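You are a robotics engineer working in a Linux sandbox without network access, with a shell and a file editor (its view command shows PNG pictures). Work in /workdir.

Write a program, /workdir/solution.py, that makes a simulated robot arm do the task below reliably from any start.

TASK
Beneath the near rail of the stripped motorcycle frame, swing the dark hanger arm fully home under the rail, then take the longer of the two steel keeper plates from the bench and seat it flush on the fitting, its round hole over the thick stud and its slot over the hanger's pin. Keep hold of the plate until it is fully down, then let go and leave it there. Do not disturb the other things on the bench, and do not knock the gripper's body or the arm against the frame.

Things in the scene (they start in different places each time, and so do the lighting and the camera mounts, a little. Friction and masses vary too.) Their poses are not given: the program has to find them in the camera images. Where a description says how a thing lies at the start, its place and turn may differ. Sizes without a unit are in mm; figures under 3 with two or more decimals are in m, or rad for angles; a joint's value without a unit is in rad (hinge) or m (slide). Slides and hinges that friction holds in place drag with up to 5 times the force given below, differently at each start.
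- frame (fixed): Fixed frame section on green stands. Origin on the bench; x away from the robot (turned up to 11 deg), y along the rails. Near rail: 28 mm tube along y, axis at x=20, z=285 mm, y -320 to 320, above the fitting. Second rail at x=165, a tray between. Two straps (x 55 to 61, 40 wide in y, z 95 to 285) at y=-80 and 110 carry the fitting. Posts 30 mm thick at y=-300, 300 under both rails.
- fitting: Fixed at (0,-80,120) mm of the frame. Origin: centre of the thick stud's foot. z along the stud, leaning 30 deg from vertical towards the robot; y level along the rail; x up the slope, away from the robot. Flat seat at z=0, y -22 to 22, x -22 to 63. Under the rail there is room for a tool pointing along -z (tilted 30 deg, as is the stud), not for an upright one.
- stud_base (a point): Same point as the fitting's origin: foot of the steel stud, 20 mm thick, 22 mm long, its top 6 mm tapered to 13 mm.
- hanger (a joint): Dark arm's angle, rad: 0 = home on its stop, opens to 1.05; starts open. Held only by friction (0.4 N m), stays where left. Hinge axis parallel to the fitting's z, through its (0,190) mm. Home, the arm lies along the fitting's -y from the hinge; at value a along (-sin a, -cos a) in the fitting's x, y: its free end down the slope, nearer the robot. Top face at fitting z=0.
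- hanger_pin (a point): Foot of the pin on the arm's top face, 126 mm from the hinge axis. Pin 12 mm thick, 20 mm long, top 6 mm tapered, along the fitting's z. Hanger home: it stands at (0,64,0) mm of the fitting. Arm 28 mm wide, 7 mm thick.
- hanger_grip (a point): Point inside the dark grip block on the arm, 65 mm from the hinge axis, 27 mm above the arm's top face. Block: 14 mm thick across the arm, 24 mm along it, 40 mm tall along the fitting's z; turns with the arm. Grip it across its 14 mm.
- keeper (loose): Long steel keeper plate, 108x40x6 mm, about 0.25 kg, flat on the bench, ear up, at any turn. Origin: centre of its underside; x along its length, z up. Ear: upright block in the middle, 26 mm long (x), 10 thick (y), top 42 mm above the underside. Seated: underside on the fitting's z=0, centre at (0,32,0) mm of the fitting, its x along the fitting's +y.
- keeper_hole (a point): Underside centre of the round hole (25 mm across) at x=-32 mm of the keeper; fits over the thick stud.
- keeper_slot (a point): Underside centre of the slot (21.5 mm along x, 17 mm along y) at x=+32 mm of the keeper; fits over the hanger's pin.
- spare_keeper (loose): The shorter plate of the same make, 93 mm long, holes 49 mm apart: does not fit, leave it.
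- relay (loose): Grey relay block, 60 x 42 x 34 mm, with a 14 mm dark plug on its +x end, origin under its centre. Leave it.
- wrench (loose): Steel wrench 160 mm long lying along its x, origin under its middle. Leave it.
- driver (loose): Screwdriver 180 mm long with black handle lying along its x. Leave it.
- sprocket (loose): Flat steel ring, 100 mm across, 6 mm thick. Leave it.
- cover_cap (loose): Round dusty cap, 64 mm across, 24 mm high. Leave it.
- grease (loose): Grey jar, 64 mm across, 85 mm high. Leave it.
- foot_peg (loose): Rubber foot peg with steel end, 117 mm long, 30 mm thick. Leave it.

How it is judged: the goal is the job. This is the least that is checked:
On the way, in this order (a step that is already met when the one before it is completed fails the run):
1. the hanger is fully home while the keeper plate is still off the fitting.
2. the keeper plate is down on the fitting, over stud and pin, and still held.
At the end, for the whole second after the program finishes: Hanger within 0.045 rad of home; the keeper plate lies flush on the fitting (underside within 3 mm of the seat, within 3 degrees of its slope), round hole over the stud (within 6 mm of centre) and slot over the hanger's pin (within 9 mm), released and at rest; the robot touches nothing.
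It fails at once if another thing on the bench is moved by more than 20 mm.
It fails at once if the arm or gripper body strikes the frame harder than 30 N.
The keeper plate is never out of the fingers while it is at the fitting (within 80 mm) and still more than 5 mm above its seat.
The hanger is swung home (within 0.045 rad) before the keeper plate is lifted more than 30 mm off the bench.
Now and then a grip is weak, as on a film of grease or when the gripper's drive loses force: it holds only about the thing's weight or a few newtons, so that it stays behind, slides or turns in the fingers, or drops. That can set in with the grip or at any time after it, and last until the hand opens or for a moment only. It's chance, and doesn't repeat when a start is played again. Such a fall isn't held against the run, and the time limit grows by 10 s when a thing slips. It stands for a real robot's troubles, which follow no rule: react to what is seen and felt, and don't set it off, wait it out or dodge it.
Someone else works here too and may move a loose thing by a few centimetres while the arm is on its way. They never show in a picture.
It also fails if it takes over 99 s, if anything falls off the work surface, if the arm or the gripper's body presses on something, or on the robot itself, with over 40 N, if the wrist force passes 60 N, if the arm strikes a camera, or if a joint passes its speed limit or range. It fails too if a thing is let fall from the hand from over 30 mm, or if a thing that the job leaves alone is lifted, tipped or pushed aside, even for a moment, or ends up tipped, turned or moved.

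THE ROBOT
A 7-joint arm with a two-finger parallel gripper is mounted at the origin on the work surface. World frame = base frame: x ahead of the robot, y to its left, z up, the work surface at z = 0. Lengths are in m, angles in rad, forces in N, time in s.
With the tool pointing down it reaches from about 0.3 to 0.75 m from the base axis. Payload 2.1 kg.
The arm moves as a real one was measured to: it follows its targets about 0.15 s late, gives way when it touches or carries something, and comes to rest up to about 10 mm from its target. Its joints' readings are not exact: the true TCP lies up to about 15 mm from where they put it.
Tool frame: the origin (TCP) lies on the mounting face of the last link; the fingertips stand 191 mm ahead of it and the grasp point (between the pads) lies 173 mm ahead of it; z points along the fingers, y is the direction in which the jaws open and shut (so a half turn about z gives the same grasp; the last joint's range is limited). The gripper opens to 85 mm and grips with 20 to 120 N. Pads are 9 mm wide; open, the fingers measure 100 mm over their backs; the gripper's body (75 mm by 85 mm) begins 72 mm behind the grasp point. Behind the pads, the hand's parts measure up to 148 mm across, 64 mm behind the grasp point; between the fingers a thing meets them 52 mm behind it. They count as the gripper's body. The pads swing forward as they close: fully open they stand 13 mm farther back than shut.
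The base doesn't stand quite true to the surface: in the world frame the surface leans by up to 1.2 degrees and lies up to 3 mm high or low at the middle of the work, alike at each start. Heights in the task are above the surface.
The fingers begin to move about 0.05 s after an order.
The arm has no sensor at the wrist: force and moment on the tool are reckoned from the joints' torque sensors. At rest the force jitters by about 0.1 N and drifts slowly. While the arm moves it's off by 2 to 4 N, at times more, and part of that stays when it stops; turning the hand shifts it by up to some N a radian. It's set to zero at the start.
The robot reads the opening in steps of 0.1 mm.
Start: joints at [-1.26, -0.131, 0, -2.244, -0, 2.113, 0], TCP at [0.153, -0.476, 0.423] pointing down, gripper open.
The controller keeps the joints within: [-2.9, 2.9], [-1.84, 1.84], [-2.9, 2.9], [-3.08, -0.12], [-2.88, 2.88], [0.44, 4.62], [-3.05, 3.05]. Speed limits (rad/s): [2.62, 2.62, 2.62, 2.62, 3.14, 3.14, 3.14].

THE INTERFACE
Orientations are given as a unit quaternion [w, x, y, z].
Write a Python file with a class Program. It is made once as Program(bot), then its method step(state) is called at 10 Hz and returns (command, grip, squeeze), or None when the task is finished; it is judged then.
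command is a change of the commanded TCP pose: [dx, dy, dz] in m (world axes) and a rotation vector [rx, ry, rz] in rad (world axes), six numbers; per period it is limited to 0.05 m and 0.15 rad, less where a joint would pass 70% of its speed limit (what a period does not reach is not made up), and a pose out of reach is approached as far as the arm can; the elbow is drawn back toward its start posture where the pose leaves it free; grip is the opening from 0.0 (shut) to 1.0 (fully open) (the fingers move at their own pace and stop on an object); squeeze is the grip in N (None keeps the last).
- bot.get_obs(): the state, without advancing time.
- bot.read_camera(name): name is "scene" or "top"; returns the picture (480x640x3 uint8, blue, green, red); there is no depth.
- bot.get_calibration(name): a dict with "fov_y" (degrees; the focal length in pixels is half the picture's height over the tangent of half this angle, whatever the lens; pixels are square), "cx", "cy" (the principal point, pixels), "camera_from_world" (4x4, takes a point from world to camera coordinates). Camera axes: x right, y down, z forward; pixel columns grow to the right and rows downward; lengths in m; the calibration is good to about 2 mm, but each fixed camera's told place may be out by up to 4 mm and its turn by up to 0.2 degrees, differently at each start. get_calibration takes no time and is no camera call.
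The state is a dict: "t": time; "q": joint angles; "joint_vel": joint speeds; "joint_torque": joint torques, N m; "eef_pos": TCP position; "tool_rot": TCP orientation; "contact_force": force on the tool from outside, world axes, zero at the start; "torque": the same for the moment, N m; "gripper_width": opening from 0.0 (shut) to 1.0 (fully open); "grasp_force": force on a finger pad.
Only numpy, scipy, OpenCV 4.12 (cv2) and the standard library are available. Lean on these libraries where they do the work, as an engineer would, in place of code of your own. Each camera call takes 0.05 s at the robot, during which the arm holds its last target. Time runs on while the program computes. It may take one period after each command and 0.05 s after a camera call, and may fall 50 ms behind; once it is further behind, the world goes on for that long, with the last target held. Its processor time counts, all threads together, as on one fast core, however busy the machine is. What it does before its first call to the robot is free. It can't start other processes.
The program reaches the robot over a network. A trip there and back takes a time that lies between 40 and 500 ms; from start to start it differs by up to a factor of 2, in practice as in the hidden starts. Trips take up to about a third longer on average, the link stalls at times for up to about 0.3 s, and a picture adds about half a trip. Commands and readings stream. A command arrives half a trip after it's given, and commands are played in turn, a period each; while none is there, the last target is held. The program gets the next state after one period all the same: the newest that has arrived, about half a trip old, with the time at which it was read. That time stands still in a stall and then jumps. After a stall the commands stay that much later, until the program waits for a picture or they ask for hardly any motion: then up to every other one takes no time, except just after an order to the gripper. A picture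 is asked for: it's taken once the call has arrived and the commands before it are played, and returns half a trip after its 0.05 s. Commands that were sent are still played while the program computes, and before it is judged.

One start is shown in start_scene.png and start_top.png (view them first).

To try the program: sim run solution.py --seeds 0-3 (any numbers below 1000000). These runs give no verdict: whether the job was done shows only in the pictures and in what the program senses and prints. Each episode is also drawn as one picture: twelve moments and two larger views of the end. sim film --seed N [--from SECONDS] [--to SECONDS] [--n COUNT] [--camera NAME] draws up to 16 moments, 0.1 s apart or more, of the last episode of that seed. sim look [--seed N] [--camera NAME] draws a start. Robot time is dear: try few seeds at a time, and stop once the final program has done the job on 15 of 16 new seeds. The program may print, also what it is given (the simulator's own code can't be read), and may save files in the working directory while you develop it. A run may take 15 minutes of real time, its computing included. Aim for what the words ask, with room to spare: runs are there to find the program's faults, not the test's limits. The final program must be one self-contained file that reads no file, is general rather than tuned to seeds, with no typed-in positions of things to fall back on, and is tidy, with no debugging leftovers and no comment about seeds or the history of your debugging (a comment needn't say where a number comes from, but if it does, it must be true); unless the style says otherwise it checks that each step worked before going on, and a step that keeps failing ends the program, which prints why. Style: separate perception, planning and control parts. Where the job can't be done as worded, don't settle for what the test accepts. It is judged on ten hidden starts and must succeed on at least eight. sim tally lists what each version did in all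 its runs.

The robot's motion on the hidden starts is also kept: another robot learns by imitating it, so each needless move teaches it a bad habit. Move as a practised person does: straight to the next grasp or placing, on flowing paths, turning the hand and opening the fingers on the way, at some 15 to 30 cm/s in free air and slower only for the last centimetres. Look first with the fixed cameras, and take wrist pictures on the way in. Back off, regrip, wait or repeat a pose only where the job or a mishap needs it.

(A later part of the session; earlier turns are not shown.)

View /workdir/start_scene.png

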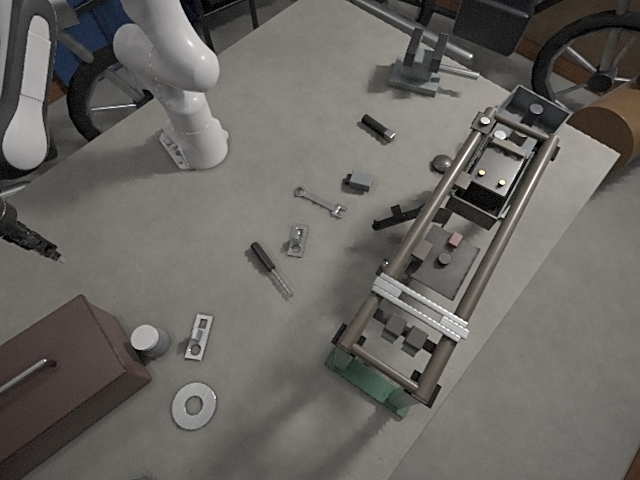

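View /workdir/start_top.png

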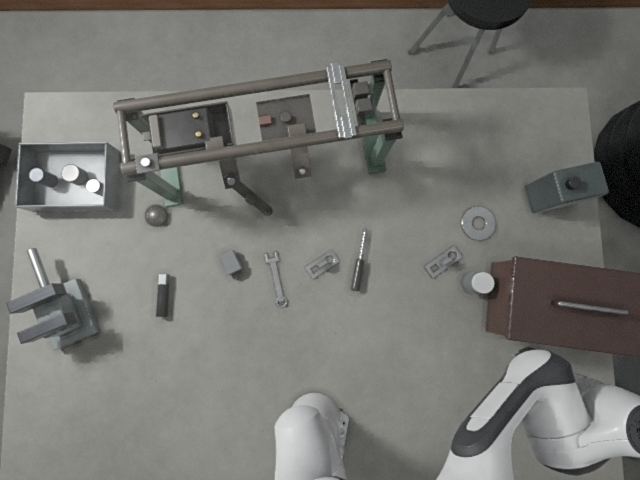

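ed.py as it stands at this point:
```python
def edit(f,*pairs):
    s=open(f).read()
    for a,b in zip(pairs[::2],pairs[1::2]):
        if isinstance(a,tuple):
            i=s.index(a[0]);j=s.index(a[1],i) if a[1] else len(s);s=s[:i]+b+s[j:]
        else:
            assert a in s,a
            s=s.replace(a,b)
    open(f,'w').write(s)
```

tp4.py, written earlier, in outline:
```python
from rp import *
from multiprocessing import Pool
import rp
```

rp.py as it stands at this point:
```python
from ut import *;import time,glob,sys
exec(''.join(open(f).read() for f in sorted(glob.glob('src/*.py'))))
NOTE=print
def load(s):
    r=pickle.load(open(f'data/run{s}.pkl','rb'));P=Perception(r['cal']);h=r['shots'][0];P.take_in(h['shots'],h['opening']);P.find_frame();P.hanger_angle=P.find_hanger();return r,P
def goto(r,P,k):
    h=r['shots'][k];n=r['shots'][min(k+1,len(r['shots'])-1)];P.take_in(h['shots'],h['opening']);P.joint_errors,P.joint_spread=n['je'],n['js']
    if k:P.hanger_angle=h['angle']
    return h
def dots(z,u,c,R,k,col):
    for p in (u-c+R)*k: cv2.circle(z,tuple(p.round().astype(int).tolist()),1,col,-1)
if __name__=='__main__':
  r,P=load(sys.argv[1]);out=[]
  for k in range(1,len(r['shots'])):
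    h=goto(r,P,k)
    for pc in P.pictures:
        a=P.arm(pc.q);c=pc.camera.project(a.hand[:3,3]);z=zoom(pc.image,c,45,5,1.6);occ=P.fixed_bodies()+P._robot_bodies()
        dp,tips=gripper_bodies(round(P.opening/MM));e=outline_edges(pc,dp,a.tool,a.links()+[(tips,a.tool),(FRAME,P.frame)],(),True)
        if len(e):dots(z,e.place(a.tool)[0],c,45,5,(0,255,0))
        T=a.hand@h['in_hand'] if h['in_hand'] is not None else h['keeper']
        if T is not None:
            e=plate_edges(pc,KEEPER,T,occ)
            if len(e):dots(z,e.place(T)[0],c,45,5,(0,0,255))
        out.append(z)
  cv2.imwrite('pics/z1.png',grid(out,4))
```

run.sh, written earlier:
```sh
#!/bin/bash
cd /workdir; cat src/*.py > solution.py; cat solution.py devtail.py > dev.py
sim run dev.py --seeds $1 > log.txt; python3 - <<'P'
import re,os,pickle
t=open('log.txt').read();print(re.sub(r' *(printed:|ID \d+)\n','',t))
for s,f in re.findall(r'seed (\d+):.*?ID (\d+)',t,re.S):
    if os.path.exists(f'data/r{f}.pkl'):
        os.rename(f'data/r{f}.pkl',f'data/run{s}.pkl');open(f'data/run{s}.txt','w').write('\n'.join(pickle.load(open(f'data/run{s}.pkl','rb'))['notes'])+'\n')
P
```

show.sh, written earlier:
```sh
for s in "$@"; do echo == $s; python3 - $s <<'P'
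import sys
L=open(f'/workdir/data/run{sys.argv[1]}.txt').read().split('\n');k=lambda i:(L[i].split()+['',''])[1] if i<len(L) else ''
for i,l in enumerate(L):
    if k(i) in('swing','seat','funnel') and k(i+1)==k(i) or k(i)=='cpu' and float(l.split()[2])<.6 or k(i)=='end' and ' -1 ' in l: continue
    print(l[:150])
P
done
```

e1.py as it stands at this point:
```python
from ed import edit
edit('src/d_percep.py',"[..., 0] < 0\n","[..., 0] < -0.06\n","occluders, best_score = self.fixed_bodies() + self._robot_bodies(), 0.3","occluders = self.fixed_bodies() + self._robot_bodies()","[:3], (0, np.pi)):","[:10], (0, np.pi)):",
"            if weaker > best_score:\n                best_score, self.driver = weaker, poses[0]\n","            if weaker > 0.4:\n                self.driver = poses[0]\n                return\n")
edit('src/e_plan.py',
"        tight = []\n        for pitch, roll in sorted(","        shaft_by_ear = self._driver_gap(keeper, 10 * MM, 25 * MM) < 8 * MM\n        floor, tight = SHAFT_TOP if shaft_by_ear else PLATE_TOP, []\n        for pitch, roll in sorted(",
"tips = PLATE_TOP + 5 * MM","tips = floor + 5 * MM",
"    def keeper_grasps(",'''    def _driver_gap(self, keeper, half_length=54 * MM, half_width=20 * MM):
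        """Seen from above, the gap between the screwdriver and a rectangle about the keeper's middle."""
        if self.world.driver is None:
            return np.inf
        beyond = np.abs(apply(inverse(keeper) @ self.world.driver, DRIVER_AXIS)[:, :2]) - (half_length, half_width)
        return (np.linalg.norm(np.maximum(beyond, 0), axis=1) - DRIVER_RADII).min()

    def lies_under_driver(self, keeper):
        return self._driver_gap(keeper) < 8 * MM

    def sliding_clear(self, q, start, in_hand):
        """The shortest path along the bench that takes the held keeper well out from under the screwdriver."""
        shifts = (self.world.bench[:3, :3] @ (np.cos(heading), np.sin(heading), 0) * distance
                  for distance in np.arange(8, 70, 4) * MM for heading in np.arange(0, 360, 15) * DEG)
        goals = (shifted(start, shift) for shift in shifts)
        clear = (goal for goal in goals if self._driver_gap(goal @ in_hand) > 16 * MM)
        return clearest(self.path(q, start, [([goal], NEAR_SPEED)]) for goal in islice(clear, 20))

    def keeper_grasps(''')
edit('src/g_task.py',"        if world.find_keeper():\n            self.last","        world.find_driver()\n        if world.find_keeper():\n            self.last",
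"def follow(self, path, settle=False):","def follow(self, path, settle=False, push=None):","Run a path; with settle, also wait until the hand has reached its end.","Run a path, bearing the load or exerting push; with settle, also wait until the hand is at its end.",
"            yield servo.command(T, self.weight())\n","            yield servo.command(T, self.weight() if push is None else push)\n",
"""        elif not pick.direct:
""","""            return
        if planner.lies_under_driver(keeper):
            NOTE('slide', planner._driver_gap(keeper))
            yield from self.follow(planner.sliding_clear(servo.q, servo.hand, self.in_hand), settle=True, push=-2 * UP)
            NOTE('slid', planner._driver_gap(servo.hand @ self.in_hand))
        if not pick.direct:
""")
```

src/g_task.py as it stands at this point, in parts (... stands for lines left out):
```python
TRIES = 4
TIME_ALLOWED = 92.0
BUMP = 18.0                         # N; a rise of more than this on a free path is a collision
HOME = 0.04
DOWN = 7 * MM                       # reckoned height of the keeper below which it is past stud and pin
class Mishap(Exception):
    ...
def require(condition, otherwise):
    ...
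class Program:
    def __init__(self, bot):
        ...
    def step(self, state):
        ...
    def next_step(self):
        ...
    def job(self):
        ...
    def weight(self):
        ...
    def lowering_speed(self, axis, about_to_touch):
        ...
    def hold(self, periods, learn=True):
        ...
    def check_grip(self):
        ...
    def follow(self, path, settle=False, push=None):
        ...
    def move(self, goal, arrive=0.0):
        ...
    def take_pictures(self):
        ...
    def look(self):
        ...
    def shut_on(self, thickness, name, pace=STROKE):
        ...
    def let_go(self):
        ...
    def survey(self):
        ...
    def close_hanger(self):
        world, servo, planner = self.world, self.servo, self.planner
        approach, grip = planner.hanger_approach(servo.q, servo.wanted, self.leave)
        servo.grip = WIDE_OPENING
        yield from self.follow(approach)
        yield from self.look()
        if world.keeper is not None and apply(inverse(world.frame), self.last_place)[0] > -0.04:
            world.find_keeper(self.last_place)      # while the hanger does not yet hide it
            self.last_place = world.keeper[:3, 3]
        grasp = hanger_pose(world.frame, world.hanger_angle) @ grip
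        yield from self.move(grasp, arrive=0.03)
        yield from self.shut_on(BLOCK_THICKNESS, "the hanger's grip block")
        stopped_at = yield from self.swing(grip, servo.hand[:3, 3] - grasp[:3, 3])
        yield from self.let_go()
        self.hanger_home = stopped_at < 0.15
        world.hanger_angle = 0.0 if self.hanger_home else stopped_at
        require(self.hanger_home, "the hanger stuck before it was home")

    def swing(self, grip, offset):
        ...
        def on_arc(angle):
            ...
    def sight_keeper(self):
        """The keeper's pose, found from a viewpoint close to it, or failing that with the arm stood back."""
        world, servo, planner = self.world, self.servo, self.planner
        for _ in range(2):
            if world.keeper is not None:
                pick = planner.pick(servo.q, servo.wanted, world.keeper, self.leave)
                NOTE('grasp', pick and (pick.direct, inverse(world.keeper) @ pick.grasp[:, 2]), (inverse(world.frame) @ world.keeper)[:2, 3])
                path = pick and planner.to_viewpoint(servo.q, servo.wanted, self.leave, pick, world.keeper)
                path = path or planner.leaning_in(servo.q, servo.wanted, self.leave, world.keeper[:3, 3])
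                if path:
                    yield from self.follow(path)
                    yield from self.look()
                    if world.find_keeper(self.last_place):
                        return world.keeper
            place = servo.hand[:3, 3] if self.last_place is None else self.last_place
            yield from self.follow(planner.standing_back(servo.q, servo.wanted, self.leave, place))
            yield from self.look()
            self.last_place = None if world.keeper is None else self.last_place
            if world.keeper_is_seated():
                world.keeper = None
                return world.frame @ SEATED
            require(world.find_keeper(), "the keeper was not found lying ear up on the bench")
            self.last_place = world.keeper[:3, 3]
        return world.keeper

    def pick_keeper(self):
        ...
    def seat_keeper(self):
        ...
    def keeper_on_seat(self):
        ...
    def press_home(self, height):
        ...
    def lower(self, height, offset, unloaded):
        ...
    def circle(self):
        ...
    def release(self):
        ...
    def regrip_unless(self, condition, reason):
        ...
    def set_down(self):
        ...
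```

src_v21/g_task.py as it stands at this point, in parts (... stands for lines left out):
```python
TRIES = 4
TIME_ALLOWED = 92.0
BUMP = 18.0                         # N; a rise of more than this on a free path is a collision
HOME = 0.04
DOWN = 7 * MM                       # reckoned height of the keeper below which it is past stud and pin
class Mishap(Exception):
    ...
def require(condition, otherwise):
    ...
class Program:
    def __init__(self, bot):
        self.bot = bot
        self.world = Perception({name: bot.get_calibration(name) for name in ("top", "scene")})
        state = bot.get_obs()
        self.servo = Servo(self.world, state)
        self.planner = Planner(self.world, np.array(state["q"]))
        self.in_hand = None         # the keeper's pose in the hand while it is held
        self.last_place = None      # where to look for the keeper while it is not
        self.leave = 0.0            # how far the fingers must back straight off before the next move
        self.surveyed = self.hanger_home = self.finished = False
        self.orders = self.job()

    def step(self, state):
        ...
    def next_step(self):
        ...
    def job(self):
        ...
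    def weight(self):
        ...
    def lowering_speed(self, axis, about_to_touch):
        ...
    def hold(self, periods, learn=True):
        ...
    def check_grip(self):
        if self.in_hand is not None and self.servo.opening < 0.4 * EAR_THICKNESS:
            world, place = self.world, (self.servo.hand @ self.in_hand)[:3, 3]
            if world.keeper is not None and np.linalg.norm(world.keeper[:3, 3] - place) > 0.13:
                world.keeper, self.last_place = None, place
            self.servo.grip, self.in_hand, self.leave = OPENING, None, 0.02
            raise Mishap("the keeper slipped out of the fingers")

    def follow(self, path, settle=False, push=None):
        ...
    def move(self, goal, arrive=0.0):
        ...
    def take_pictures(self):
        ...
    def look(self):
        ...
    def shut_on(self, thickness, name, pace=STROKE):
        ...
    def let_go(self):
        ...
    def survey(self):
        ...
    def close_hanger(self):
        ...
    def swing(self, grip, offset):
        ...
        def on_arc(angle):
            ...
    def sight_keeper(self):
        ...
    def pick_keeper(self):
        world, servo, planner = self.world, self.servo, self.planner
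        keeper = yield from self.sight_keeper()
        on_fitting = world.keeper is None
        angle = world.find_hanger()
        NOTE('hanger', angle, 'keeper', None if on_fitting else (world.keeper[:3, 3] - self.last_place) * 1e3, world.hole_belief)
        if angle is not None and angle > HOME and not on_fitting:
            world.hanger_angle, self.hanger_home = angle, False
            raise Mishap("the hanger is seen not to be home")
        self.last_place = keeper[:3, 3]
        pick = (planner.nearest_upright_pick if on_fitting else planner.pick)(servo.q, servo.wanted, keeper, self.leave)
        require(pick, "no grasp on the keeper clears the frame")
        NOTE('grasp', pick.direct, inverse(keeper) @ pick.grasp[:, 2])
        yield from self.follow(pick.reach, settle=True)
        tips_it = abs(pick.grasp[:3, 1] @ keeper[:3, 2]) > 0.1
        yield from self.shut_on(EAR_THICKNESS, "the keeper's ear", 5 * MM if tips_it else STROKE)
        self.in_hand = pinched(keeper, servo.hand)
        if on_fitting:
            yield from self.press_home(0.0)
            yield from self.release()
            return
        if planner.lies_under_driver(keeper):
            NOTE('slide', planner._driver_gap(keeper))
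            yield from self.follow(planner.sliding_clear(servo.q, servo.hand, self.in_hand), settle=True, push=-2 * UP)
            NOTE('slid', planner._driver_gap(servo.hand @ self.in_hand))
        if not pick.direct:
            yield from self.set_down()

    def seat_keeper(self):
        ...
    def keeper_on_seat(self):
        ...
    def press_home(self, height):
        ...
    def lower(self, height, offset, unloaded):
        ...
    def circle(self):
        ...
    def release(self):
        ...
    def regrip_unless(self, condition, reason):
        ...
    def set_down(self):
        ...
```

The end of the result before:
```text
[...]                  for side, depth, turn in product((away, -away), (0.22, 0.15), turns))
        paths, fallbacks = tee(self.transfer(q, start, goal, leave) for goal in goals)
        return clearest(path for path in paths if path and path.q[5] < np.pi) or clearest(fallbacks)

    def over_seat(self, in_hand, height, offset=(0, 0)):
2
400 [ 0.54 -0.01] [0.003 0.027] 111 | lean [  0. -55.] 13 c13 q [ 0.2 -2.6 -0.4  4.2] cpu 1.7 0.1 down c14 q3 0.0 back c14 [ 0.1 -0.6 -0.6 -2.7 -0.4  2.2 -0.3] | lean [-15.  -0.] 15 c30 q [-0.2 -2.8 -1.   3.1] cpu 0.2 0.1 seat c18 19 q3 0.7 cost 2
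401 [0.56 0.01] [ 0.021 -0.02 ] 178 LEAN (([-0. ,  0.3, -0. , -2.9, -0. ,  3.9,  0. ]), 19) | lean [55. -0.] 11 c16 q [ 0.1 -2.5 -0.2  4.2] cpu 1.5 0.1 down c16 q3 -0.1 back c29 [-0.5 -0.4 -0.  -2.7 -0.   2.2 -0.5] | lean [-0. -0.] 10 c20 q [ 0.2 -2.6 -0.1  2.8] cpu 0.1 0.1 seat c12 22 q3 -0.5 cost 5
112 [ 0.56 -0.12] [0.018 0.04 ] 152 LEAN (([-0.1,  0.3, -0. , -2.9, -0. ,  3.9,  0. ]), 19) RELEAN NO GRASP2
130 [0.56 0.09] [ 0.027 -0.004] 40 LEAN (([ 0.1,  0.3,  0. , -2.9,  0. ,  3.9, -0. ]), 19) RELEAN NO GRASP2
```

```bash
cd /workdir && python3 - <<'E'
from ed import edit
edit('src/g_task.py',
'self.last_place = None if world.keeper is None else self.last_place','self.last_place = None',
'''apply(inverse(world.frame), self.last_place)[0] > -0.04:
            world.find_keeper(self.last_place)      # while''','''(inverse(world.frame) @ world.keeper)[0, 3] > -0.04:
            world.find_keeper(world.keeper[:3, 3])      # while''',
"None if on_fitting else (world.keeper[:3, 3] - self.last_place)","None if on_fitting or self.last_place is None else (world.keeper[:3, 3] - self.last_place)")
E
./run.sh 400-401; ./show.sh 400 401 | grep -v driver | cut -c1-170; sim tally | tail -3
```

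```text
seed 400: ran (93.62 s, 12.72 s of it while the program computed)
  peaks (forces smoothed over 0.04 s; joint_speed as a share of its limit): {'wrist_N': 32.6, 'joint_speed': 0.67}
    Stopped: out of time.
seed 401: ran (41.92 s, 4.8 s of it while the program computed)
  peaks (forces smoothed over 0.04 s; joint_speed as a share of its limit): {'wrist_N': 32.24, 'joint_speed': 0.7}; upsets: ['keeper was moved 19 mm at 4.4 s']
    Done: the hanger is home and the keeper is seated.
seed 400 drawn, picture: /workdir/pics/film_126_400.png
seed 401 drawn, picture: /workdir/pics/film_126_401.png
2 run

== 400
0.33 start [ 0.538 -0.009 -0.001] 0.620 [ 0.542  0.018 -0.001] 0.238
0.33 cpu 1.007
4.72 hand [-1.076  0.429  1.497] [ 0.21  -0.316  0.12   0.078 -0.397 -0.597 -0.685] [ 0.419 -0.828  2.041 -4.119 -3.729  4.924]
6.24 end 2 [-1.111  1.632 -2.27 ] [-0.518 -0.058  0.676 -2.591 -0.735  2.722 -0.022]
6.65 shut 3 11.928 68.373 [ 1.551  5.125 -0.547] [ 4.41  -3.811 -9.2  ]
8.43 swing -0.005 0.065 -0.005 33.439 31.825 [  0.425 -31.825  -3.221] [ 0.021 -0.186 -0.389] 0.012 71.207
8.95 grasp None [0.003 0.027]
8.95 cpu 1.060
13.98 hand [-2.912 -1.114 -2.07 ] [ 0.423 -0.282  0.069 -0.2    0.138 -0.631 -0.812] [  1.138  -1.187   1.394  -2.772 -16.189  -2.79 ]
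13.98 hanger 0.017 keeper [-1.197 -1.032 -0.004] 0.354
13.98 grasp False [ 0.    -0.819 -0.574  0.   ]
15.73 end 2 [ 1.026 -0.812 -1.42 ] [-0.272  0.735  0.11  -2.623 -0.343  4.26  -0.175]
16.13 shut 3 23.410 69.105 [1.675 0.714 0.677] [-0.26   3.125  0.887]
18.23 down [-0.16  0.02]
21.02 touch -0.012 [-3.421  1.229  5.854] [-0.004  0.003 -0.002]
21.42 cpu 1.172
26.30 hand [ 0.386  3.785 -0.207] [ 0.319 -0.172  0.299 -0.107  0.684 -0.713 -1.144] [  2.923  -2.607  -1.679 -19.57   -1.192   3.38 ]
26.30 seated 0.196 -0.120 [-1.431  0.352 -1.592  0.006 -1.611  0.192]
26.30 grasp (False, array([-0., -0., -1.,  0.])) [-0.152  0.021]
26.30 cpu 0.997
29.52 hand [0.286 2.401 0.134] [ 0.3   -0.026  0.442 -0.061  0.807 -0.487 -1.029] [ 1.194  2.881  1.125 17.843  9.541 -5.329]
29.52 hanger 0.020 keeper [-0.527 -0.097 -0.   ] 1.000
29.52 grasp False [-0. -0. -1.  0.]
31.48 end 3 [ 0.175  2.122 -1.859] [-2.076 -0.942  1.839 -2.32  -1.933  4.116  2.32 ]
31.88 shut 3 7.469 70.356 [ 2.286  2.235 -1.871] [2.138 0.579 1.084]
32.48 down [-0.16  0.02]
34.88 touch -0.006 [0.348 0.867 6.425] [ 0.001 -0.002 -0.   ]
41.20 hand [0.291 1.402 0.42 ] [ 0.368  0.008  0.467 -0.017  0.789 -0.284 -0.96 ] [ 2.741  3.422  5.892 10.824  0.521 13.095]
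41.20 seated 0.156 -0.083 [-1.289  0.471 -1.053 -0.011 -1.423  0.705]
41.20 grasp (False, array([-0., -0., -1.,  0.])) [-0.16   0.022]
41.20 cpu 1.009
43.94 hand [ 0.025 -0.607  0.063] [ 0.246 -0.039  0.505  0.076  0.726 -0.236 -0.923] [  2.444   3.322   3.889  35.498 -17.4     0.9  ]
43.94 hanger 0.022 keeper [-0.809  0.522  0.003] 1.000
43.94 grasp False [-0. -0. -1.  0.]
45.88 end 3 [-0.925  3.4   -0.5  ] [-2.055 -0.937  1.826 -2.362 -1.912  4.11   2.305]
46.28 shut 3 7.580 70.471 [ 0.176  3.076 -0.337] [-0.384  1.796  0.231]
46.77 down [-0.16  0.02]
49.27 touch -0.008 [0.122 3.606 5.202] [-0.    -0.004 -0.   ]
55.66 hand [0.199 0.746 0.282] [ 0.285 -0.029  0.498  0.092  0.742 -0.116 -0.82 ] [ 2.306  3.336  7.408 11.672  2.368 14.8  ]
55.66 seated 0.154 -0.142 [-1.451  0.293 -1.241 -0.108 -1.316  0.476]
55.66 grasp (False, array([-0., -0., -1.,  0.])) [-0.158  0.023]
55.66 cpu 1.020
58.41 hand [-0.05  -0.661  0.056] [ 0.186 -0.085  0.505  0.145  0.703 -0.079 -0.791] [  1.944   4.759   4.638  43.821 -14.154   1.816]
58.41 hanger 0.023 keeper [-0.672  0.262  0.002] 1.000
58.41 grasp False [-0. -0. -1.  0.]
60.31 end 3 [-0.746  3.515 -0.772] [-2.053 -0.944  1.825 -2.355 -1.912  4.113  2.312]
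60.72 shut 3 7.580 70.424 [ 0.264  2.932 -0.288] [ 3.426  0.693 -0.914]
61.22 down [-0.16  0.02]
63.72 touch -0.008 [-0.442  1.287  3.514] [-0.    -0.005 -0.   ]
70.05 hand [0.359 0.658 0.142] [ 0.25  -0.085  0.49   0.138  0.756 -0.013 -0.725] [ 1.767  2.794  7.973  6.811  8.059 14.593]
70.05 seated 0.169 -0.082 [-1.252  0.388 -1.272 -0.023 -1.458  0.523]
70.05 grasp (False, array([ 0., -0., -1.,  0.])) [-0.158  0.023]
70.05 cpu 1.078
72.76 hand [ 0.03  -0.881  0.147] [ 0.159 -0.16   0.464  0.186  0.724  0.011 -0.7  ] [  1.218   5.501   5.327  50.097 -10.003   0.274]
72.76 hanger 0.020 keeper [-0.538  0.378  0.002] 1.000
72.76 grasp False [ 0. -0. -1.  0.]
75.04 end 7 [-0.196  3.687  0.862] [-2.055 -0.947  1.828 -2.356 -1.905  4.112  2.315]
75.46 shut 3 7.692 70.558 [0.256 2.477 0.632] [-0.556  1.648 -1.673]
75.96 down [-0.16  0.02]
78.56 touch -0.009 [-0.785  2.982  5.143] [-0.    -0.006 -0.   ]
84.92 hand [ 0.306  0.812 -0.008] [ 0.235 -0.154  0.457  0.151  0.788  0.067 -0.662] [0. 0. 0. 0. 0. 0.]
84.92 seated 0.168 -0.071 [-1.465  0.403 -1.047 -0.019 -1.473  0.845]
84.92 grasp (False, array([-0., -0., -1.,  0.])) [-0.157  0.025]
84.92 cpu 1.024
87.70 hand [-0.136 -0.824  0.043] [ 0.137 -0.222  0.446  0.178  0.758  0.095 -0.653] [0. 0. 0. 0. 0. 0.]
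87.70 hanger 0.023 keeper [-1.188  0.66   0.004] 0.869
87.70 grasp False [-0. -0. -1.  0.]
89.87 end 4 [-0.33   2.953 -0.601] [-2.054 -0.952  1.825 -2.352 -1.903  4.126  2.325]
90.36 shut 4 7.580 70.318 [ 0.407  2.459 -0.247] [ 2.605 -0.404 -1.595]
90.87 down [-0.16  0.02]

== 401
0.34 start [ 0.561  0.006 -0.002] 0.913 [ 0.573  0.006 -0.002] 0.688
0.34 cpu 1.022
4.88 hand [-5.298  2.328 -2.361] [ 0.375 -0.44   0.186 -0.618  0.565 -0.125  0.611] [ 0.901  0.385  1.351  0.841 -7.946  5.622]
6.38 end 3 [-1.747  1.013 -3.101] [-0.37  -0.034  0.524 -2.603 -0.541  2.792 -0.087]
6.88 shut 4 11.928 69.274 [ 1.332  0.411 -0.163] [-0.524 -4.742 -0.562]
8.68 swing 0.002 0.064 0.000 28.841 20.594 [ -5.21  -20.51   -7.068] [ 0.278 -0.355 -0.573] 0.012 70.545
9.28 grasp None [ 0.021 -0.021]
9.28 cpu 1.470
14.87 hand [-1.389 -1.096 -1.706] [ 0.54  -0.348 -0.07  -0.69   0.607 -0.227  0.339] [  1.895  -0.832   0.772  -6.499 -13.347  -2.423]
14.87 hanger 0.015 keeper [0.05  0.017 0.   ] 1.000
14.87 grasp False [ 0.819 -0.    -0.574  0.   ]
16.70 end 3 [ 0.458  2.937 -0.347] [-0.131  0.752  0.052 -2.516 -0.101  4.213 -0.059]
17.11 shut 3 8.026 70.212 [0.059 0.275 1.195] [ 0.078 -3.201  0.605]
19.49 down [-0.16  0.04]
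21.80 touch -0.005 [ 0.619 -4.48   1.693] [-0.    -0.005  0.005]
28.52 hand [ 0.279 -0.842  1.415] [ 0.342 -0.481  0.075 -0.621  0.589 -0.283  0.119] [ -1.581  -1.448   2.791  -5.795 -13.542  -0.398]
28.52 seated 0.182 -0.046 [-1.591  0.686  0.851  0.178 -0.474  0.887]
28.52 grasp (True, array([ 0., -0., -1.,  0.])) [-0.152  0.039]
31.46 hand [-0.417  0.239 -0.13 ] [ 0.406 -0.478  0.059 -0.619  0.546 -0.365  0.159] [  5.581   2.128   2.4    12.372 -25.104   1.897]
31.46 hanger 0.010 keeper [-0.45   0.417  0.003] 1.000
31.46 grasp True [ 0. -0. -1.  0.]
32.97 end 3 [-0.609 -3.013  0.003] [ 0.183  0.085 -0.114 -2.712  0.035  2.789 -1.422]
33.37 shut 3 7.580 70.204 [-0.138  0.965 -1.021] [ 0.755 -3.565 -2.933]
35.27 hand [ 0.043 -0.577 -0.001] [ 0.347 -0.46   0.048 -0.586  0.544 -0.405  0.18 ] [ 0.916 -1.273  2.045 -5.245 -8.973 -1.718]
35.27 held 0.511
35.27 held 0.511 0.419 1.000 [-2.611  0.166  1.634  0.123 -0.432 -0.044]
38.61 seat [ 0.487 -1.256  1.577] -4.300 6.688 7.580 71.088
40.50 seated 0.406 0.434 [ 2.464  1.178  1.064  0.335 -0.516  0.474]

version 20, dev.py: 3 runs, on seeds 314,400-401; peak wrist force 33 N, highest fall 0 mm, largest shift of a thing to be left alone 0 mm
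version 21, solution.py as it stands: 8 runs, on seeds 400-407; peak wrist force 37 N, highest fall 0 mm, largest shift of a thing to be left alone 0 mm
version 22, dev.py: 2 runs, on seeds 400-401; peak wrist force 33 N, highest fall 0 mm, largest shift of a thing to be left alone 0 mm
```

```bash
cd /workdir && cat src/f_ctrl.py; cat > t33.py <<'E'
import tp4,rp
from tp4 import *
S=[]
for s,ts in((400,(21.4,35.3)),(401,(22.2,))):
    r,P=load(s);P.hanger_angle=0
    for t in ts:
        st=[x for x in r['steps'] if x[0]['t']<t][-1];S.append((P.frame,np.array(st[0]['q'])))
    if s==400:
        for x in r['steps']:
            if 21<x[0]['t']<26.5 and len(S)%1==0 and int(x[0]['t']*10)%4==0:print(round(x[0]['t'],1),np.round(x[0]['q'],2))
def grab(i):
    out=[]
    def sb(s,q,start,leave,place):
        if q[5]>3.3:out.append((s.world.frame,q))
        raise StopIteration
    Planner.standing_back=sb
    try:one(i)
    except StopIteration:pass
    return out
S+=sum(Pool(4).map(grab,range(220)),[]);pickle.dump(S,open('data/bent.pkl','wb'));print(len(S))
for f,q in S:print(f[:2,3].round(2),q.round(1))
E
OMP_NUM_THREADS=1 OPENBLAS_NUM_THREADS=1 python3 t33.py
```

```text


# ----------------------------------------------------------------------------------------------
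# Control: brings the soft arm's true grasp point onto the wanted poses
# ----------------------------------------------------------------------------------------------

JOINT_FRICTION = np.array([0.25, 1.0, 0.25, 0.6, 0.5, 0.5, 0.3])
LAG = 4                             # periods from a command to the reading that shows it
SQUEEZE = 70.0
KEEPER_WEIGHT = 2.5


class Servo:
    """Turns wanted hand poses into commands.

    Joint friction and known loads are offset through a model of the arm's compliance; what remains
    is learnt from the readings during slow, free motion.
    """

    def __init__(self, world, state):
        self.world, self.state = world, None
        self.sense(state)
        self.commanded = ArmPose(state["q"]).tool
        self.grip = OPENING
        self.slip = np.zeros(7)
        self.bias, self.offset = np.zeros(6), np.zeros(6)
        self.wanted = self.hand
        self.history = deque([(self.wanted, self.bias)] * (LAG + 4), LAG + 4)

    def sense(self, state):
        self.fresh = self.state is None or state["t"] > self.state["t"]
        self.state = state
        self.arm = self.world.arm(state["q"])
        self.hand, self.q = self.arm.hand, self.arm.q
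        self.force = np.array(state["contact_force"])
        self.opening = state["gripper_width"] * STROKE

    def rebase(self, hand_before):
        """Carry the wanted pose along with a new estimate of where the hand is, without moving the arm."""
        self.sense(self.state)
        self.wanted = displaced(self.wanted, difference(self.hand, hand_before))
        miss = difference(self.wanted, self.hand)
        if np.linalg.norm(miss[:3]) > 10 * MM or np.linalg.norm(miss[3:]) > 3 * DEG:
            self.wanted, self.bias = self.hand, self.bias + miss
        self.history.extend([(self.wanted, self.bias)] * self.history.maxlen)

    def speed(self):
        """Of the hand, with its turning counted at the fingers' length."""
        return np.linalg.norm(self.arm.jacobian(self.hand) @ self.state["joint_vel"] * AT_FINGERS)

    def _learn(self):
        """Update the bias from the miss across the path; along it, the miss is mostly delay."""
        then, bias_then = self.history[-LAG]
        travel = difference(self.history[-LAG + 1][0], self.history[-LAG - 1][0]) * AT_FINGERS / (2 * PERIOD)
        speed = np.linalg.norm(travel)
        if self.fresh and speed < 1.2 * NEAR_SPEED:
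            miss = (difference(then, self.hand) + bias_then - self.bias) * AT_FINGERS
            miss -= travel * (travel @ miss) / (speed ** 2 + 0.008 ** 2)
            self.bias = self.bias + 0.25 * np.clip(miss, -6 * MM, 6 * MM) / AT_FINGERS

    def command(self, wanted=None, push=(0, 0, 0), learn=True):
        """One period's order: go to a hand pose, exerting a force in world axes."""
        wanted = self.wanted if wanted is None else wanted
        if learn:
            self._learn()
        J = self.arm.jacobian(self.hand)
        turn = J.T @ np.linalg.solve(J @ J.T + 1e-3 * np.eye(6), difference(wanted, self.wanted))
        self.slip = np.clip(self.slip + turn / (0.4 * DEG), -1, 1)
        self.offset = self.arm.give() @ (JOINT_FRICTION * self.slip + J[:3].T @ push)
        self.wanted = wanted
        self.history.append((wanted, self.bias))
        reading_error = difference(ArmPose(self.state["q"]).hand, self.hand)
        target = displaced(wanted, reading_error + self.offset + self.bias) @ inverse(GRASP_POINT)
        step = difference(target, self.commanded)
        step /= max(1.0, np.linalg.norm(step[:3]) / 0.048, np.linalg.norm(step[3:]) / 0.148)
        self.commanded = displaced(self.commanded, step)
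        return step, self.grip / STROKE, SQUEEZE
21.2 [-0.7   0.81  0.01 -2.25 -2.01  4.13  0.09]
22.8 [-0.7   0.81  0.   -2.26 -2.    4.13  0.07]
23.2 [-0.7   0.77 -0.05 -2.26 -2.04  4.2   0.09]
23.6 [-0.72  0.53 -0.14 -2.51 -2.19  4.18  0.08]
23.7 [-0.72  0.44 -0.15 -2.59 -2.21  4.15  0.09]
24.0 [-0.63  0.07 -0.12 -2.82 -2.29  4.02  0.34]
24.4 [-0.49 -0.3   0.14 -2.89 -2.36  3.97  0.88]
24.8 [-0.45 -0.47  0.53 -2.76 -2.41  3.97  1.4 ]
25.2 [-0.62 -0.45  0.99 -2.49 -2.55  4.04  1.83]
25.6 [-1.05 -0.39  1.43 -2.25 -2.62  4.12  1.95]
31
[ 0.54 -0.01] [-0.7  0.8  0.  -2.3 -2.   4.1  0.1]
[ 0.54 -0.01] [-2.1 -0.9  1.8 -2.4 -1.9  4.1  2.3]
[0.56 0.01] [-0.5  0.9 -0.1 -2.1 -2.1  4.2  0.2]
[0.56 0.  ] [-0.8  0.6  0.1 -2.5 -1.7  3.8  0.2]
[ 0.57 -0.08] [-0.6  0.8  0.1 -2.2 -1.8  4.1  0.1]
[0.54 0.13] [-0.7  0.6  0.  -2.4 -1.8  3.8  0.2]
[0.57 0.06] [-0.6  0.7  0.1 -2.3 -1.8  3.9  0.2]
[0.59 0.05] [-0.6  0.9  0.  -1.9 -2.   4.2  0.3]
[0.55 0.15] [-0.6  0.7  0.  -2.2 -2.   4.   0.3]
[0.6  0.13] [-0.9  0.5  0.3 -2.6 -1.3  3.7  0. ]
[0.53 0.07] [ 1.2  0.8 -0.1 -2.4  1.2  4.   0.1]
[ 0.55 -0.04] [-0.6  0.6  0.  -2.2 -2.1  3.9  0.4]
[ 0.52 -0.15] [ 0.6  0.7 -0.  -2.2  2.1  4.  -0.2]
[0.55 0.1 ] [-0.5  0.9 -0.  -1.9 -2.1  4.3  0.3]
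[0.59 0.01] [ 0.6  0.6 -0.1 -2.2  1.9  3.8 -0.4]
[0.59 0.11] [-0.6  0.8  0.  -2.2 -1.9  4.1  0.2]
[0.53 0.  ] [ 0.6  0.6  0.  -2.3  1.9  3.9 -0.3]
[ 0.59 -0.1 ] [-1.   0.5  0.1 -2.5 -0.8  3.7  0.1]
[0.55 0.  ] [-0.8  0.8  0.1 -2.3 -1.8  4.   0.1]
[0.54 0.1 ] [-0.6  0.8 -0.  -2.1 -2.   4.2  0.2]
[ 0.52 -0.03] [-1.3  0.8  0.  -2.1 -1.9  4.1  0.2]
[0.52 0.14] [-0.7  0.8  0.1 -2.3 -1.8  4.1  0. ]
[ 0.57 -0.06] [ 0.8  0.8 -0.1 -2.4  1.6  4.   0. ]
[0.57 0.15] [-0.8  0.8  0.2 -2.4 -1.6  4.  -0. ]
[ 0.53 -0.12] [ 0.5  0.8  0.1 -2.1  2.   4.1 -0.3]
[0.59 0.05] [-0.9  0.7  0.3 -2.4 -1.7  3.8  0.1]
[ 0.53 -0.11] [ 0.7  0.6  0.  -2.4  1.9  3.9 -0.3]
[0.56 0.  ] [-0.7  0.9  0.1 -2.1 -2.   4.1  0.3]
[ 0.57 -0.01] [ 0.7  0.6 -0.1 -2.5  1.6  3.8 -0.2]
[0.54 0.01] [-0.6  0.6  0.1 -2.4 -1.8  3.8  0.2]
[0.52 0.04] [ 0.4  0.9  0.1 -2.   2.1  4.3 -0.2]
```

```bash
cd /workdir && cat > t34.py <<'E'
import rp
from rp import *
from multiprocessing import Pool
rp.NOTE=lambda *a:None
S=pickle.load(open('data/bent.pkl','rb'));r0,P=load(29);q0=L(0)['obs']['q'];PULL=rp.POSTURE_PULL.copy()
def guided(pl,q,leave,goals):
    start=ArmPose(q).hand;poses=[backed_off(start,leave)];arm=pl._joints_along(q,poses,[.4])[-1]
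    for g in goals:
        for _ in range(30):
            goal=np.array(g,float);goal[0]=np.arctan2(start[1,3],start[0,3])+g[0]*np.sign(q[0]+q[2]);goal[6]=np.clip(arm.q[6],-1.5,1.5)
            step=goal-arm.q;m=np.abs(step).max()
            if m<.25:break
            poses.append(ArmPose(arm.q+step*.2/m).hand);arm=pl._joints_along(arm.q,poses[-1:],[.17])[-1]
    return start,poses
def test(goals):
    res=[]
    for f,q in S:
        P.frame=f;P.hanger_angle=0;pl=Planner(P,q0);rp.POSTURE_PULL=PULL
        start,poses=guided(pl,q,.04,goals);p=pl.path(q,start,[([T],FREE_SPEED) for T in poses])
        if not p:res.append('  X');continue
        ok=0;rng=np.random.default_rng(0)
        for k in(.5,.75,1.3,2):
            rp.POSTURE_PULL=PULL*k;J=np.array([a.q for a in pl._joints_along(q+rng.normal(size=7)*.01,[displaced(T,np.r_[0,0,0,e]) for e in [rng.normal(size=3)*.015] for T in p.poses],[.1]*999)])
            ok+=J[-1,5]<np.pi and abs(J[-1,2])<1 and J[:,3].min()>-3.06
        res.append('%3d%s'%(p.clearance*1e3,'' if ok==4 else f'({ok})'))
    return f'{goals} n={len(p.poses) if p else 0}\n'+' '.join(res)
B=(.45,-.55,0,-2.75,0,2.2,0)
G=[[B],[(0,-.6,0,-2.8,0,3.5,0),(0,-.6,0,-2.8,0,2.4,0)],[(.45,-.6,0,-2.8,0,3.3,0),B],[(0,.1,0,-2.8,0,3.4,0),(0,-.1,0,-2.7,0,2.6,0),B],[(.45,-.8,0,-2.8,0,2.2,0)],[(.6,0,0,-2.7,0,3.3,0),(.6,-.3,0,-2.7,0,2.4,0)],[(.45,-.3,0,-2.7,0,2.7,0),B],[(.7,-.4,0,-2.75,0,2.9,0),B]]
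for l in Pool(4).map(test,G):print(l)
E
OMP_NUM_THREADS=1 OPENBLAS_NUM_THREADS=1 python3 t34.py
```

```text
[(0.45, -0.55, 0, -2.75, 0, 2.2, 0)] n=31
 10(3)   X  -2(3)  40(3)  -5  32(3)   4(3) -11(3) -13(3)  40  34  -2(3) -14 -14(3)   0  17(3)  -2  40  13 -14  17   9  15  33 -13  40(3) -11  -1(3)  18   0(3) -46
[(0, -0.6, 0, -2.8, 0, 3.5, 0), (0, -0.6, 0, -2.8, 0, 2.4, 0)] n=40
-11 -11 -12 -11 -23 -11 -12 -11 -13  28  34 -12 -45 -11 -11 -12 -12  40 -11 -12  16 -12 -19 -12 -32  -6 -36 -12 -13 -12 -13
[(0.45, -0.6, 0, -2.8, 0, 3.3, 0), (0.45, -0.55, 0, -2.75, 0, 2.2, 0)] n=42
-13 -11 -12  25 -11 -13 -12 -13 -13  40  34 -12 -23 -18 -10 -11 -29  40 -13 -19  17 -13 -13   1 -19  29 -13 -12 -12 -12 -20
[(0, 0.1, 0, -2.8, 0, 3.4, 0), (0, -0.1, 0, -2.7, 0, 2.6, 0), (0.45, -0.55, 0, -2.75, 0, 2.2, 0)] n=35
 -3 -17  -6  22  -6  13   2  -4  -2  40  34  -6  -3  -7   6   4  -6  40   2  -7  17  -2   5  33  -6  40  -3  -6  19   0  -9
[(0.45, -0.8, 0, -2.8, 0, 2.2, 0)] n=34
  3   X  -4  40  -3  26  -1 -13 -13  40  34  -6(3) -14 -14   4  10  -3  40  11 -13  17   1   6  33 -13  40(3) -13  -2(3)  12  -2 -46
[(0.6, 0, 0, -2.7, 0, 3.3, 0), (0.6, -0.3, 0, -2.7, 0, 2.4, 0)] n=35
  0 -12  -5  40  -6  13 -12  -5 -13  40  34  -6 -13 -14  -3  12  -4  40   6 -14  17  -8  -7  33 -14  40 -13  -2   5  -4 -22
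[(0.45, -0.3, 0, -2.7, 0, 2.7, 0), (0.45, -0.55, 0, -2.75, 0, 2.2, 0)] n=34
  1 -12  -6  40  -6  17   7  -7 -14  40  34  -7 -13 -14  -2   6  -3  40   8 -13  17  -5  -1  33 -14  40 -14  -2   9  -2 -46
[(0.7, -0.4, 0, -2.75, 0, 2.9, 0), (0.45, -0.55, 0, -2.75, 0, 2.2, 0)] n=38
 -6 -12  -2  40  -6  27 -14 -12 -13  40  34  -4 -13 -13   4  18 -11  40   5 -13  17   3   1  33 -13  40 -14  -2  12  -2 -44
```

```bash
cd /workdir && python3 - <<'E'
t=open('t34.py').read()
t=t.replace("np.arctan2(start[1,3],start[0,3])+g[0]*np.sign(q[0]+q[2])","g[0]*np.sign(q[0])")
a=t.index('B=(');b=t.index('for l in Pool')
t=t[:a]+'''G=[[(h,a,0,b,0,2.15,0)] for h,a,b in((1.0,-.4,-2.55),(1.26,-.4,-2.55),(1.26,-.131,-2.244),(1.0,-.6,-2.7))]
G+=[[(1.1,-.1,0,-2.5,0,3.3,0),(.9,-.4,0,-2.55,0,2.15,0)],[(1.1,.2,0,-2.3,0,3.0,0),(.9,-.4,0,-2.55,0,2.15,0)],[(1.2,-.4,0,-2.6,0,3.2,0),(.9,-.4,0,-2.55,0,2.15,0)],[(1.3,0,0,-2.4,0,2.8,0),(.8,-.4,0,-2.55,0,2.15,0)]]
'''+t[b:]
open('t34.py','w').write(t)
E
OMP_NUM_THREADS=1 OPENBLAS_NUM_THREADS=1 python3 t34.py
```

```text
[(1.0, -0.4, 0, -2.55, 0, 2.15, 0)] n=38
  8(3)   X  16(3)  40(2)   8(3)  40(2)  -9(3)  -4(3)   2(2)  40(3)  34  14(2)  -8 -14(3)  16(2)  26  -9(3)  40  20(3)   4  17  24(3)  17  33  14  40(2)   7(3)  15(3)  34  21(2) -13
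[(1.26, -0.4, 0, -2.55, 0, 2.15, 0)] n=42
 25(3)   X  16(3)  40(2)  14  40(2)   2(3)  14  15(2)  40(2)  34  26(2)   4 -14  27(2)  26   2(2)  40  28(3)  17  17  29  20  33  28  40(2)  20(2)  15(3)  36(3)  23(2) -13
[(1.26, -0.131, 0, -2.244, 0, 2.15, 0)] n=42
  9(3)   X  16(3)  40(2)  13  40(2) -14(3)   3   9(2)  40(2)  34  22(2)   1 -14  22(2)  26 -11(1)  40  16(3)  10  17  25   8  33  19  40(2)  14(1)  15(3)  30(3)  17(2) -14
[(1.0, -0.6, 0, -2.7, 0, 2.15, 0)] n=39
 14(3)   X  16(3)  40(3)   7  40(3)  -2(3)  -1(3)   6(3)  40(3)  34  14(2)  -6 -13(3)  15  26   0  40  27(3)   8  17  29  25  33  17  40(2)  11  15(3)  36  24(3) -14
[(1.1, -0.1, 0, -2.5, 0, 3.3, 0), (0.9, -0.4, 0, -2.55, 0, 2.15, 0)] n=43
-12 -12   5  40  -2  31 -12  -7  -6  40  34  -1 -13 -13   6  26 -14  40  -5  -9  17  20   1  33   0  40  -7  12  11  -1 -17
[(1.1, 0.2, 0, -2.3, 0, 3.0, 0), (0.9, -0.4, 0, -2.55, 0, 2.15, 0)] n=46
-12 -11   6  40   4  36 -13  -8  -2  40  34   7 -12 -13  11  26 -12  40   0  -4  17  19   5  33   5  40  -1  15  14   2 -14
[(1.2, -0.4, 0, -2.6, 0, 3.2, 0), (0.9, -0.4, 0, -2.55, 0, 2.15, 0)] n=48
 -7 -13  11  40  -2  38 -13  -1   0  40  34   4 -11 -12  14  26 -14  40   3  -1  17  28   8  33   8  40   0  13  19   7 -25
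[(1.3, 0, 0, -2.4, 0, 2.8, 0), (0.8, -0.4, 0, -2.55, 0, 2.15, 0)] n=50
 15 -11  16  40  14  40  -9  11  10  40  34  23  -1 -14  23  26 -10  40  21  15  17  27  16  33  26  40  12  15  33  22 -13
```

```bash
cd /workdir && cat > t35.py <<'E'
import rp
from rp import *
from multiprocessing import Pool
rp.NOTE=lambda *a:None
S=pickle.load(open('data/bent.pkl','rb'));r0,P=load(29);q0=L(0)['obs']['q'];PULL=rp.POSTURE_PULL.copy()
def test(g):
    res=[];h,r,z,lean,r2,z2=g
    for f,q in S:
        P.frame=f;P.hanger_angle=0;pl=Planner(P,q0);rp.POSTURE_PULL=PULL;start=ArmPose(q).hand;opts=[]
        for ht in HALF_TURNS:
            a,b=(planar(0,0,h*np.sign(q[0]))@pose((rr,0,zz),(0,-l*DEG,0))@DOWNWARD@ht for rr,zz,l in((r,z,lean),(r2,z2,0)))
            first=pl.transfer(q,start,a,.04);opts.append(first and joined(first,pl.path(first.q,a,[([b],FREE_SPEED)])))
        p=clearest(sorted(filter(None,opts),key=lambda p:p.cost+5*abs(p.q[6])))
        if not p:res.append('  X');continue
        ok=0;rng=np.random.default_rng(0)
        for k in(.5,.75,1.3,2):
            rp.POSTURE_PULL=PULL*k;J=np.array([a.q for a in pl._joints_along(q+rng.normal(size=7)*.01,[displaced(T,np.r_[0,0,0,e]) for e in [rng.normal(size=3)*.015] for T in p.poses],[.1]*999)])
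            ok+=J[-1,5]<np.pi and abs(J[-1,2])<1 and J[:,3].min()>-3.06 and abs(J[:,4]).max()<2.8
        res.append('%3d%s'%(p.clearance*1e3,'' if ok==4 else f'({ok})'));n=len(p.poses);qq=p.q
    return f'{g} n={n} {qq.round(1)}\n'+' '.join(res)
G=[(.7,.55,.17,45,.53,.19),(.7,.58,.16,50,.55,.18),(.6,.54,.15,45,.52,.17),(.8,.6,.18,50,.57,.2),(.7,.55,.15,38,.53,.17),(.8,.57,.17,55,.57,.2),(.6,.52,.13,45,.52,.17),(.7,.55,.2,55,.53,.19)]
for l in Pool(4).map(test,G):print(l)
E
OMP_NUM_THREADS=1 OPENBLAS_NUM_THREADS=1 python3 t35.py
```

```text
(0.7, 0.55, 0.17, 45, 0.53, 0.19) n=54 [-0.6  0.  -0.1 -2.2  0.   2.2 -0. ]
 25  29(3)  16  29  24  40  35  14  40  26  33  40  40(3)   6  40(2)  26  38(2)  40  28  17  17  29  33  33  40  40  40  15  40  40   X
(0.7, 0.58, 0.16, 50, 0.55, 0.18) n=47 [-0.6  0.1 -0.1 -2.2  0.   2.3 -0. ]
 25   X  16  40  24  40  40  14  40  34  33  40  40   6  40  26  22  40  28  17   3  29  33  33  40  39  40  15  40  36   X
(0.6, 0.54, 0.15, 45, 0.52, 0.17) n=45 [-0.6  0.  -0.  -2.3  0.   2.3 -0. ]
 25  27(0)  16  29  24  25  39  14  40  24  32  40  40   6  40  26  26  40  28  17  14  29  28  33  40  27  33  15  32  33   X
(0.8, 0.6, 0.18, 50, 0.57, 0.2) n=50 [-0.9  0.1  0.1 -2.1 -0.   2.2  0. ]
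 25   X  16  40  24  40  40  14  40  40  33  40  40   6  40  26  37  40  28  17  17  29  33  33  40  40  40  15  40  40   X
(0.7, 0.55, 0.15, 38, 0.53, 0.17) n=57 [-1.   0.1  0.3 -2.2 -0.   2.3  0. ]
 25  40(0)  16  40  24  40  40  14  40  40  33  40  40(3)   6  40(2)  26  32(2)  40  28  17  17  29  33  33  40(3)  40  40(3)  15  40(2)  40   X
(0.8, 0.57, 0.17, 55, 0.57, 0.2) n=51 [-0.8  0.1  0.  -2.1 -0.   2.2  0. ]
 25   X  16  17  24  32  18  14  30  18  33  28  40   6  40  26  39  40  28  17  17  29  33  22  40  23  40  15  40  34   X
(0.6, 0.52, 0.13, 45, 0.52, 0.17) n=45 [-0.6  0.   0.  -2.3 -0.   2.3  0. ]
 25   4(1)  16  16  24  26  21  14  19  14  32  18  40   6  40  26  26  40  21  17  14  21  28  20  40  15  33  15  32   9   X
(0.7, 0.55, 0.2, 55, 0.53, 0.19) n=49 [-0.5  0.  -0.2 -2.2  0.   2.2 -0. ]
 25   3  16   8  15  25  19  14  26   6  33  32  40   6  40  20  38  40  14  17  17   7  33  10  40   7  40  15  40  14   X
```

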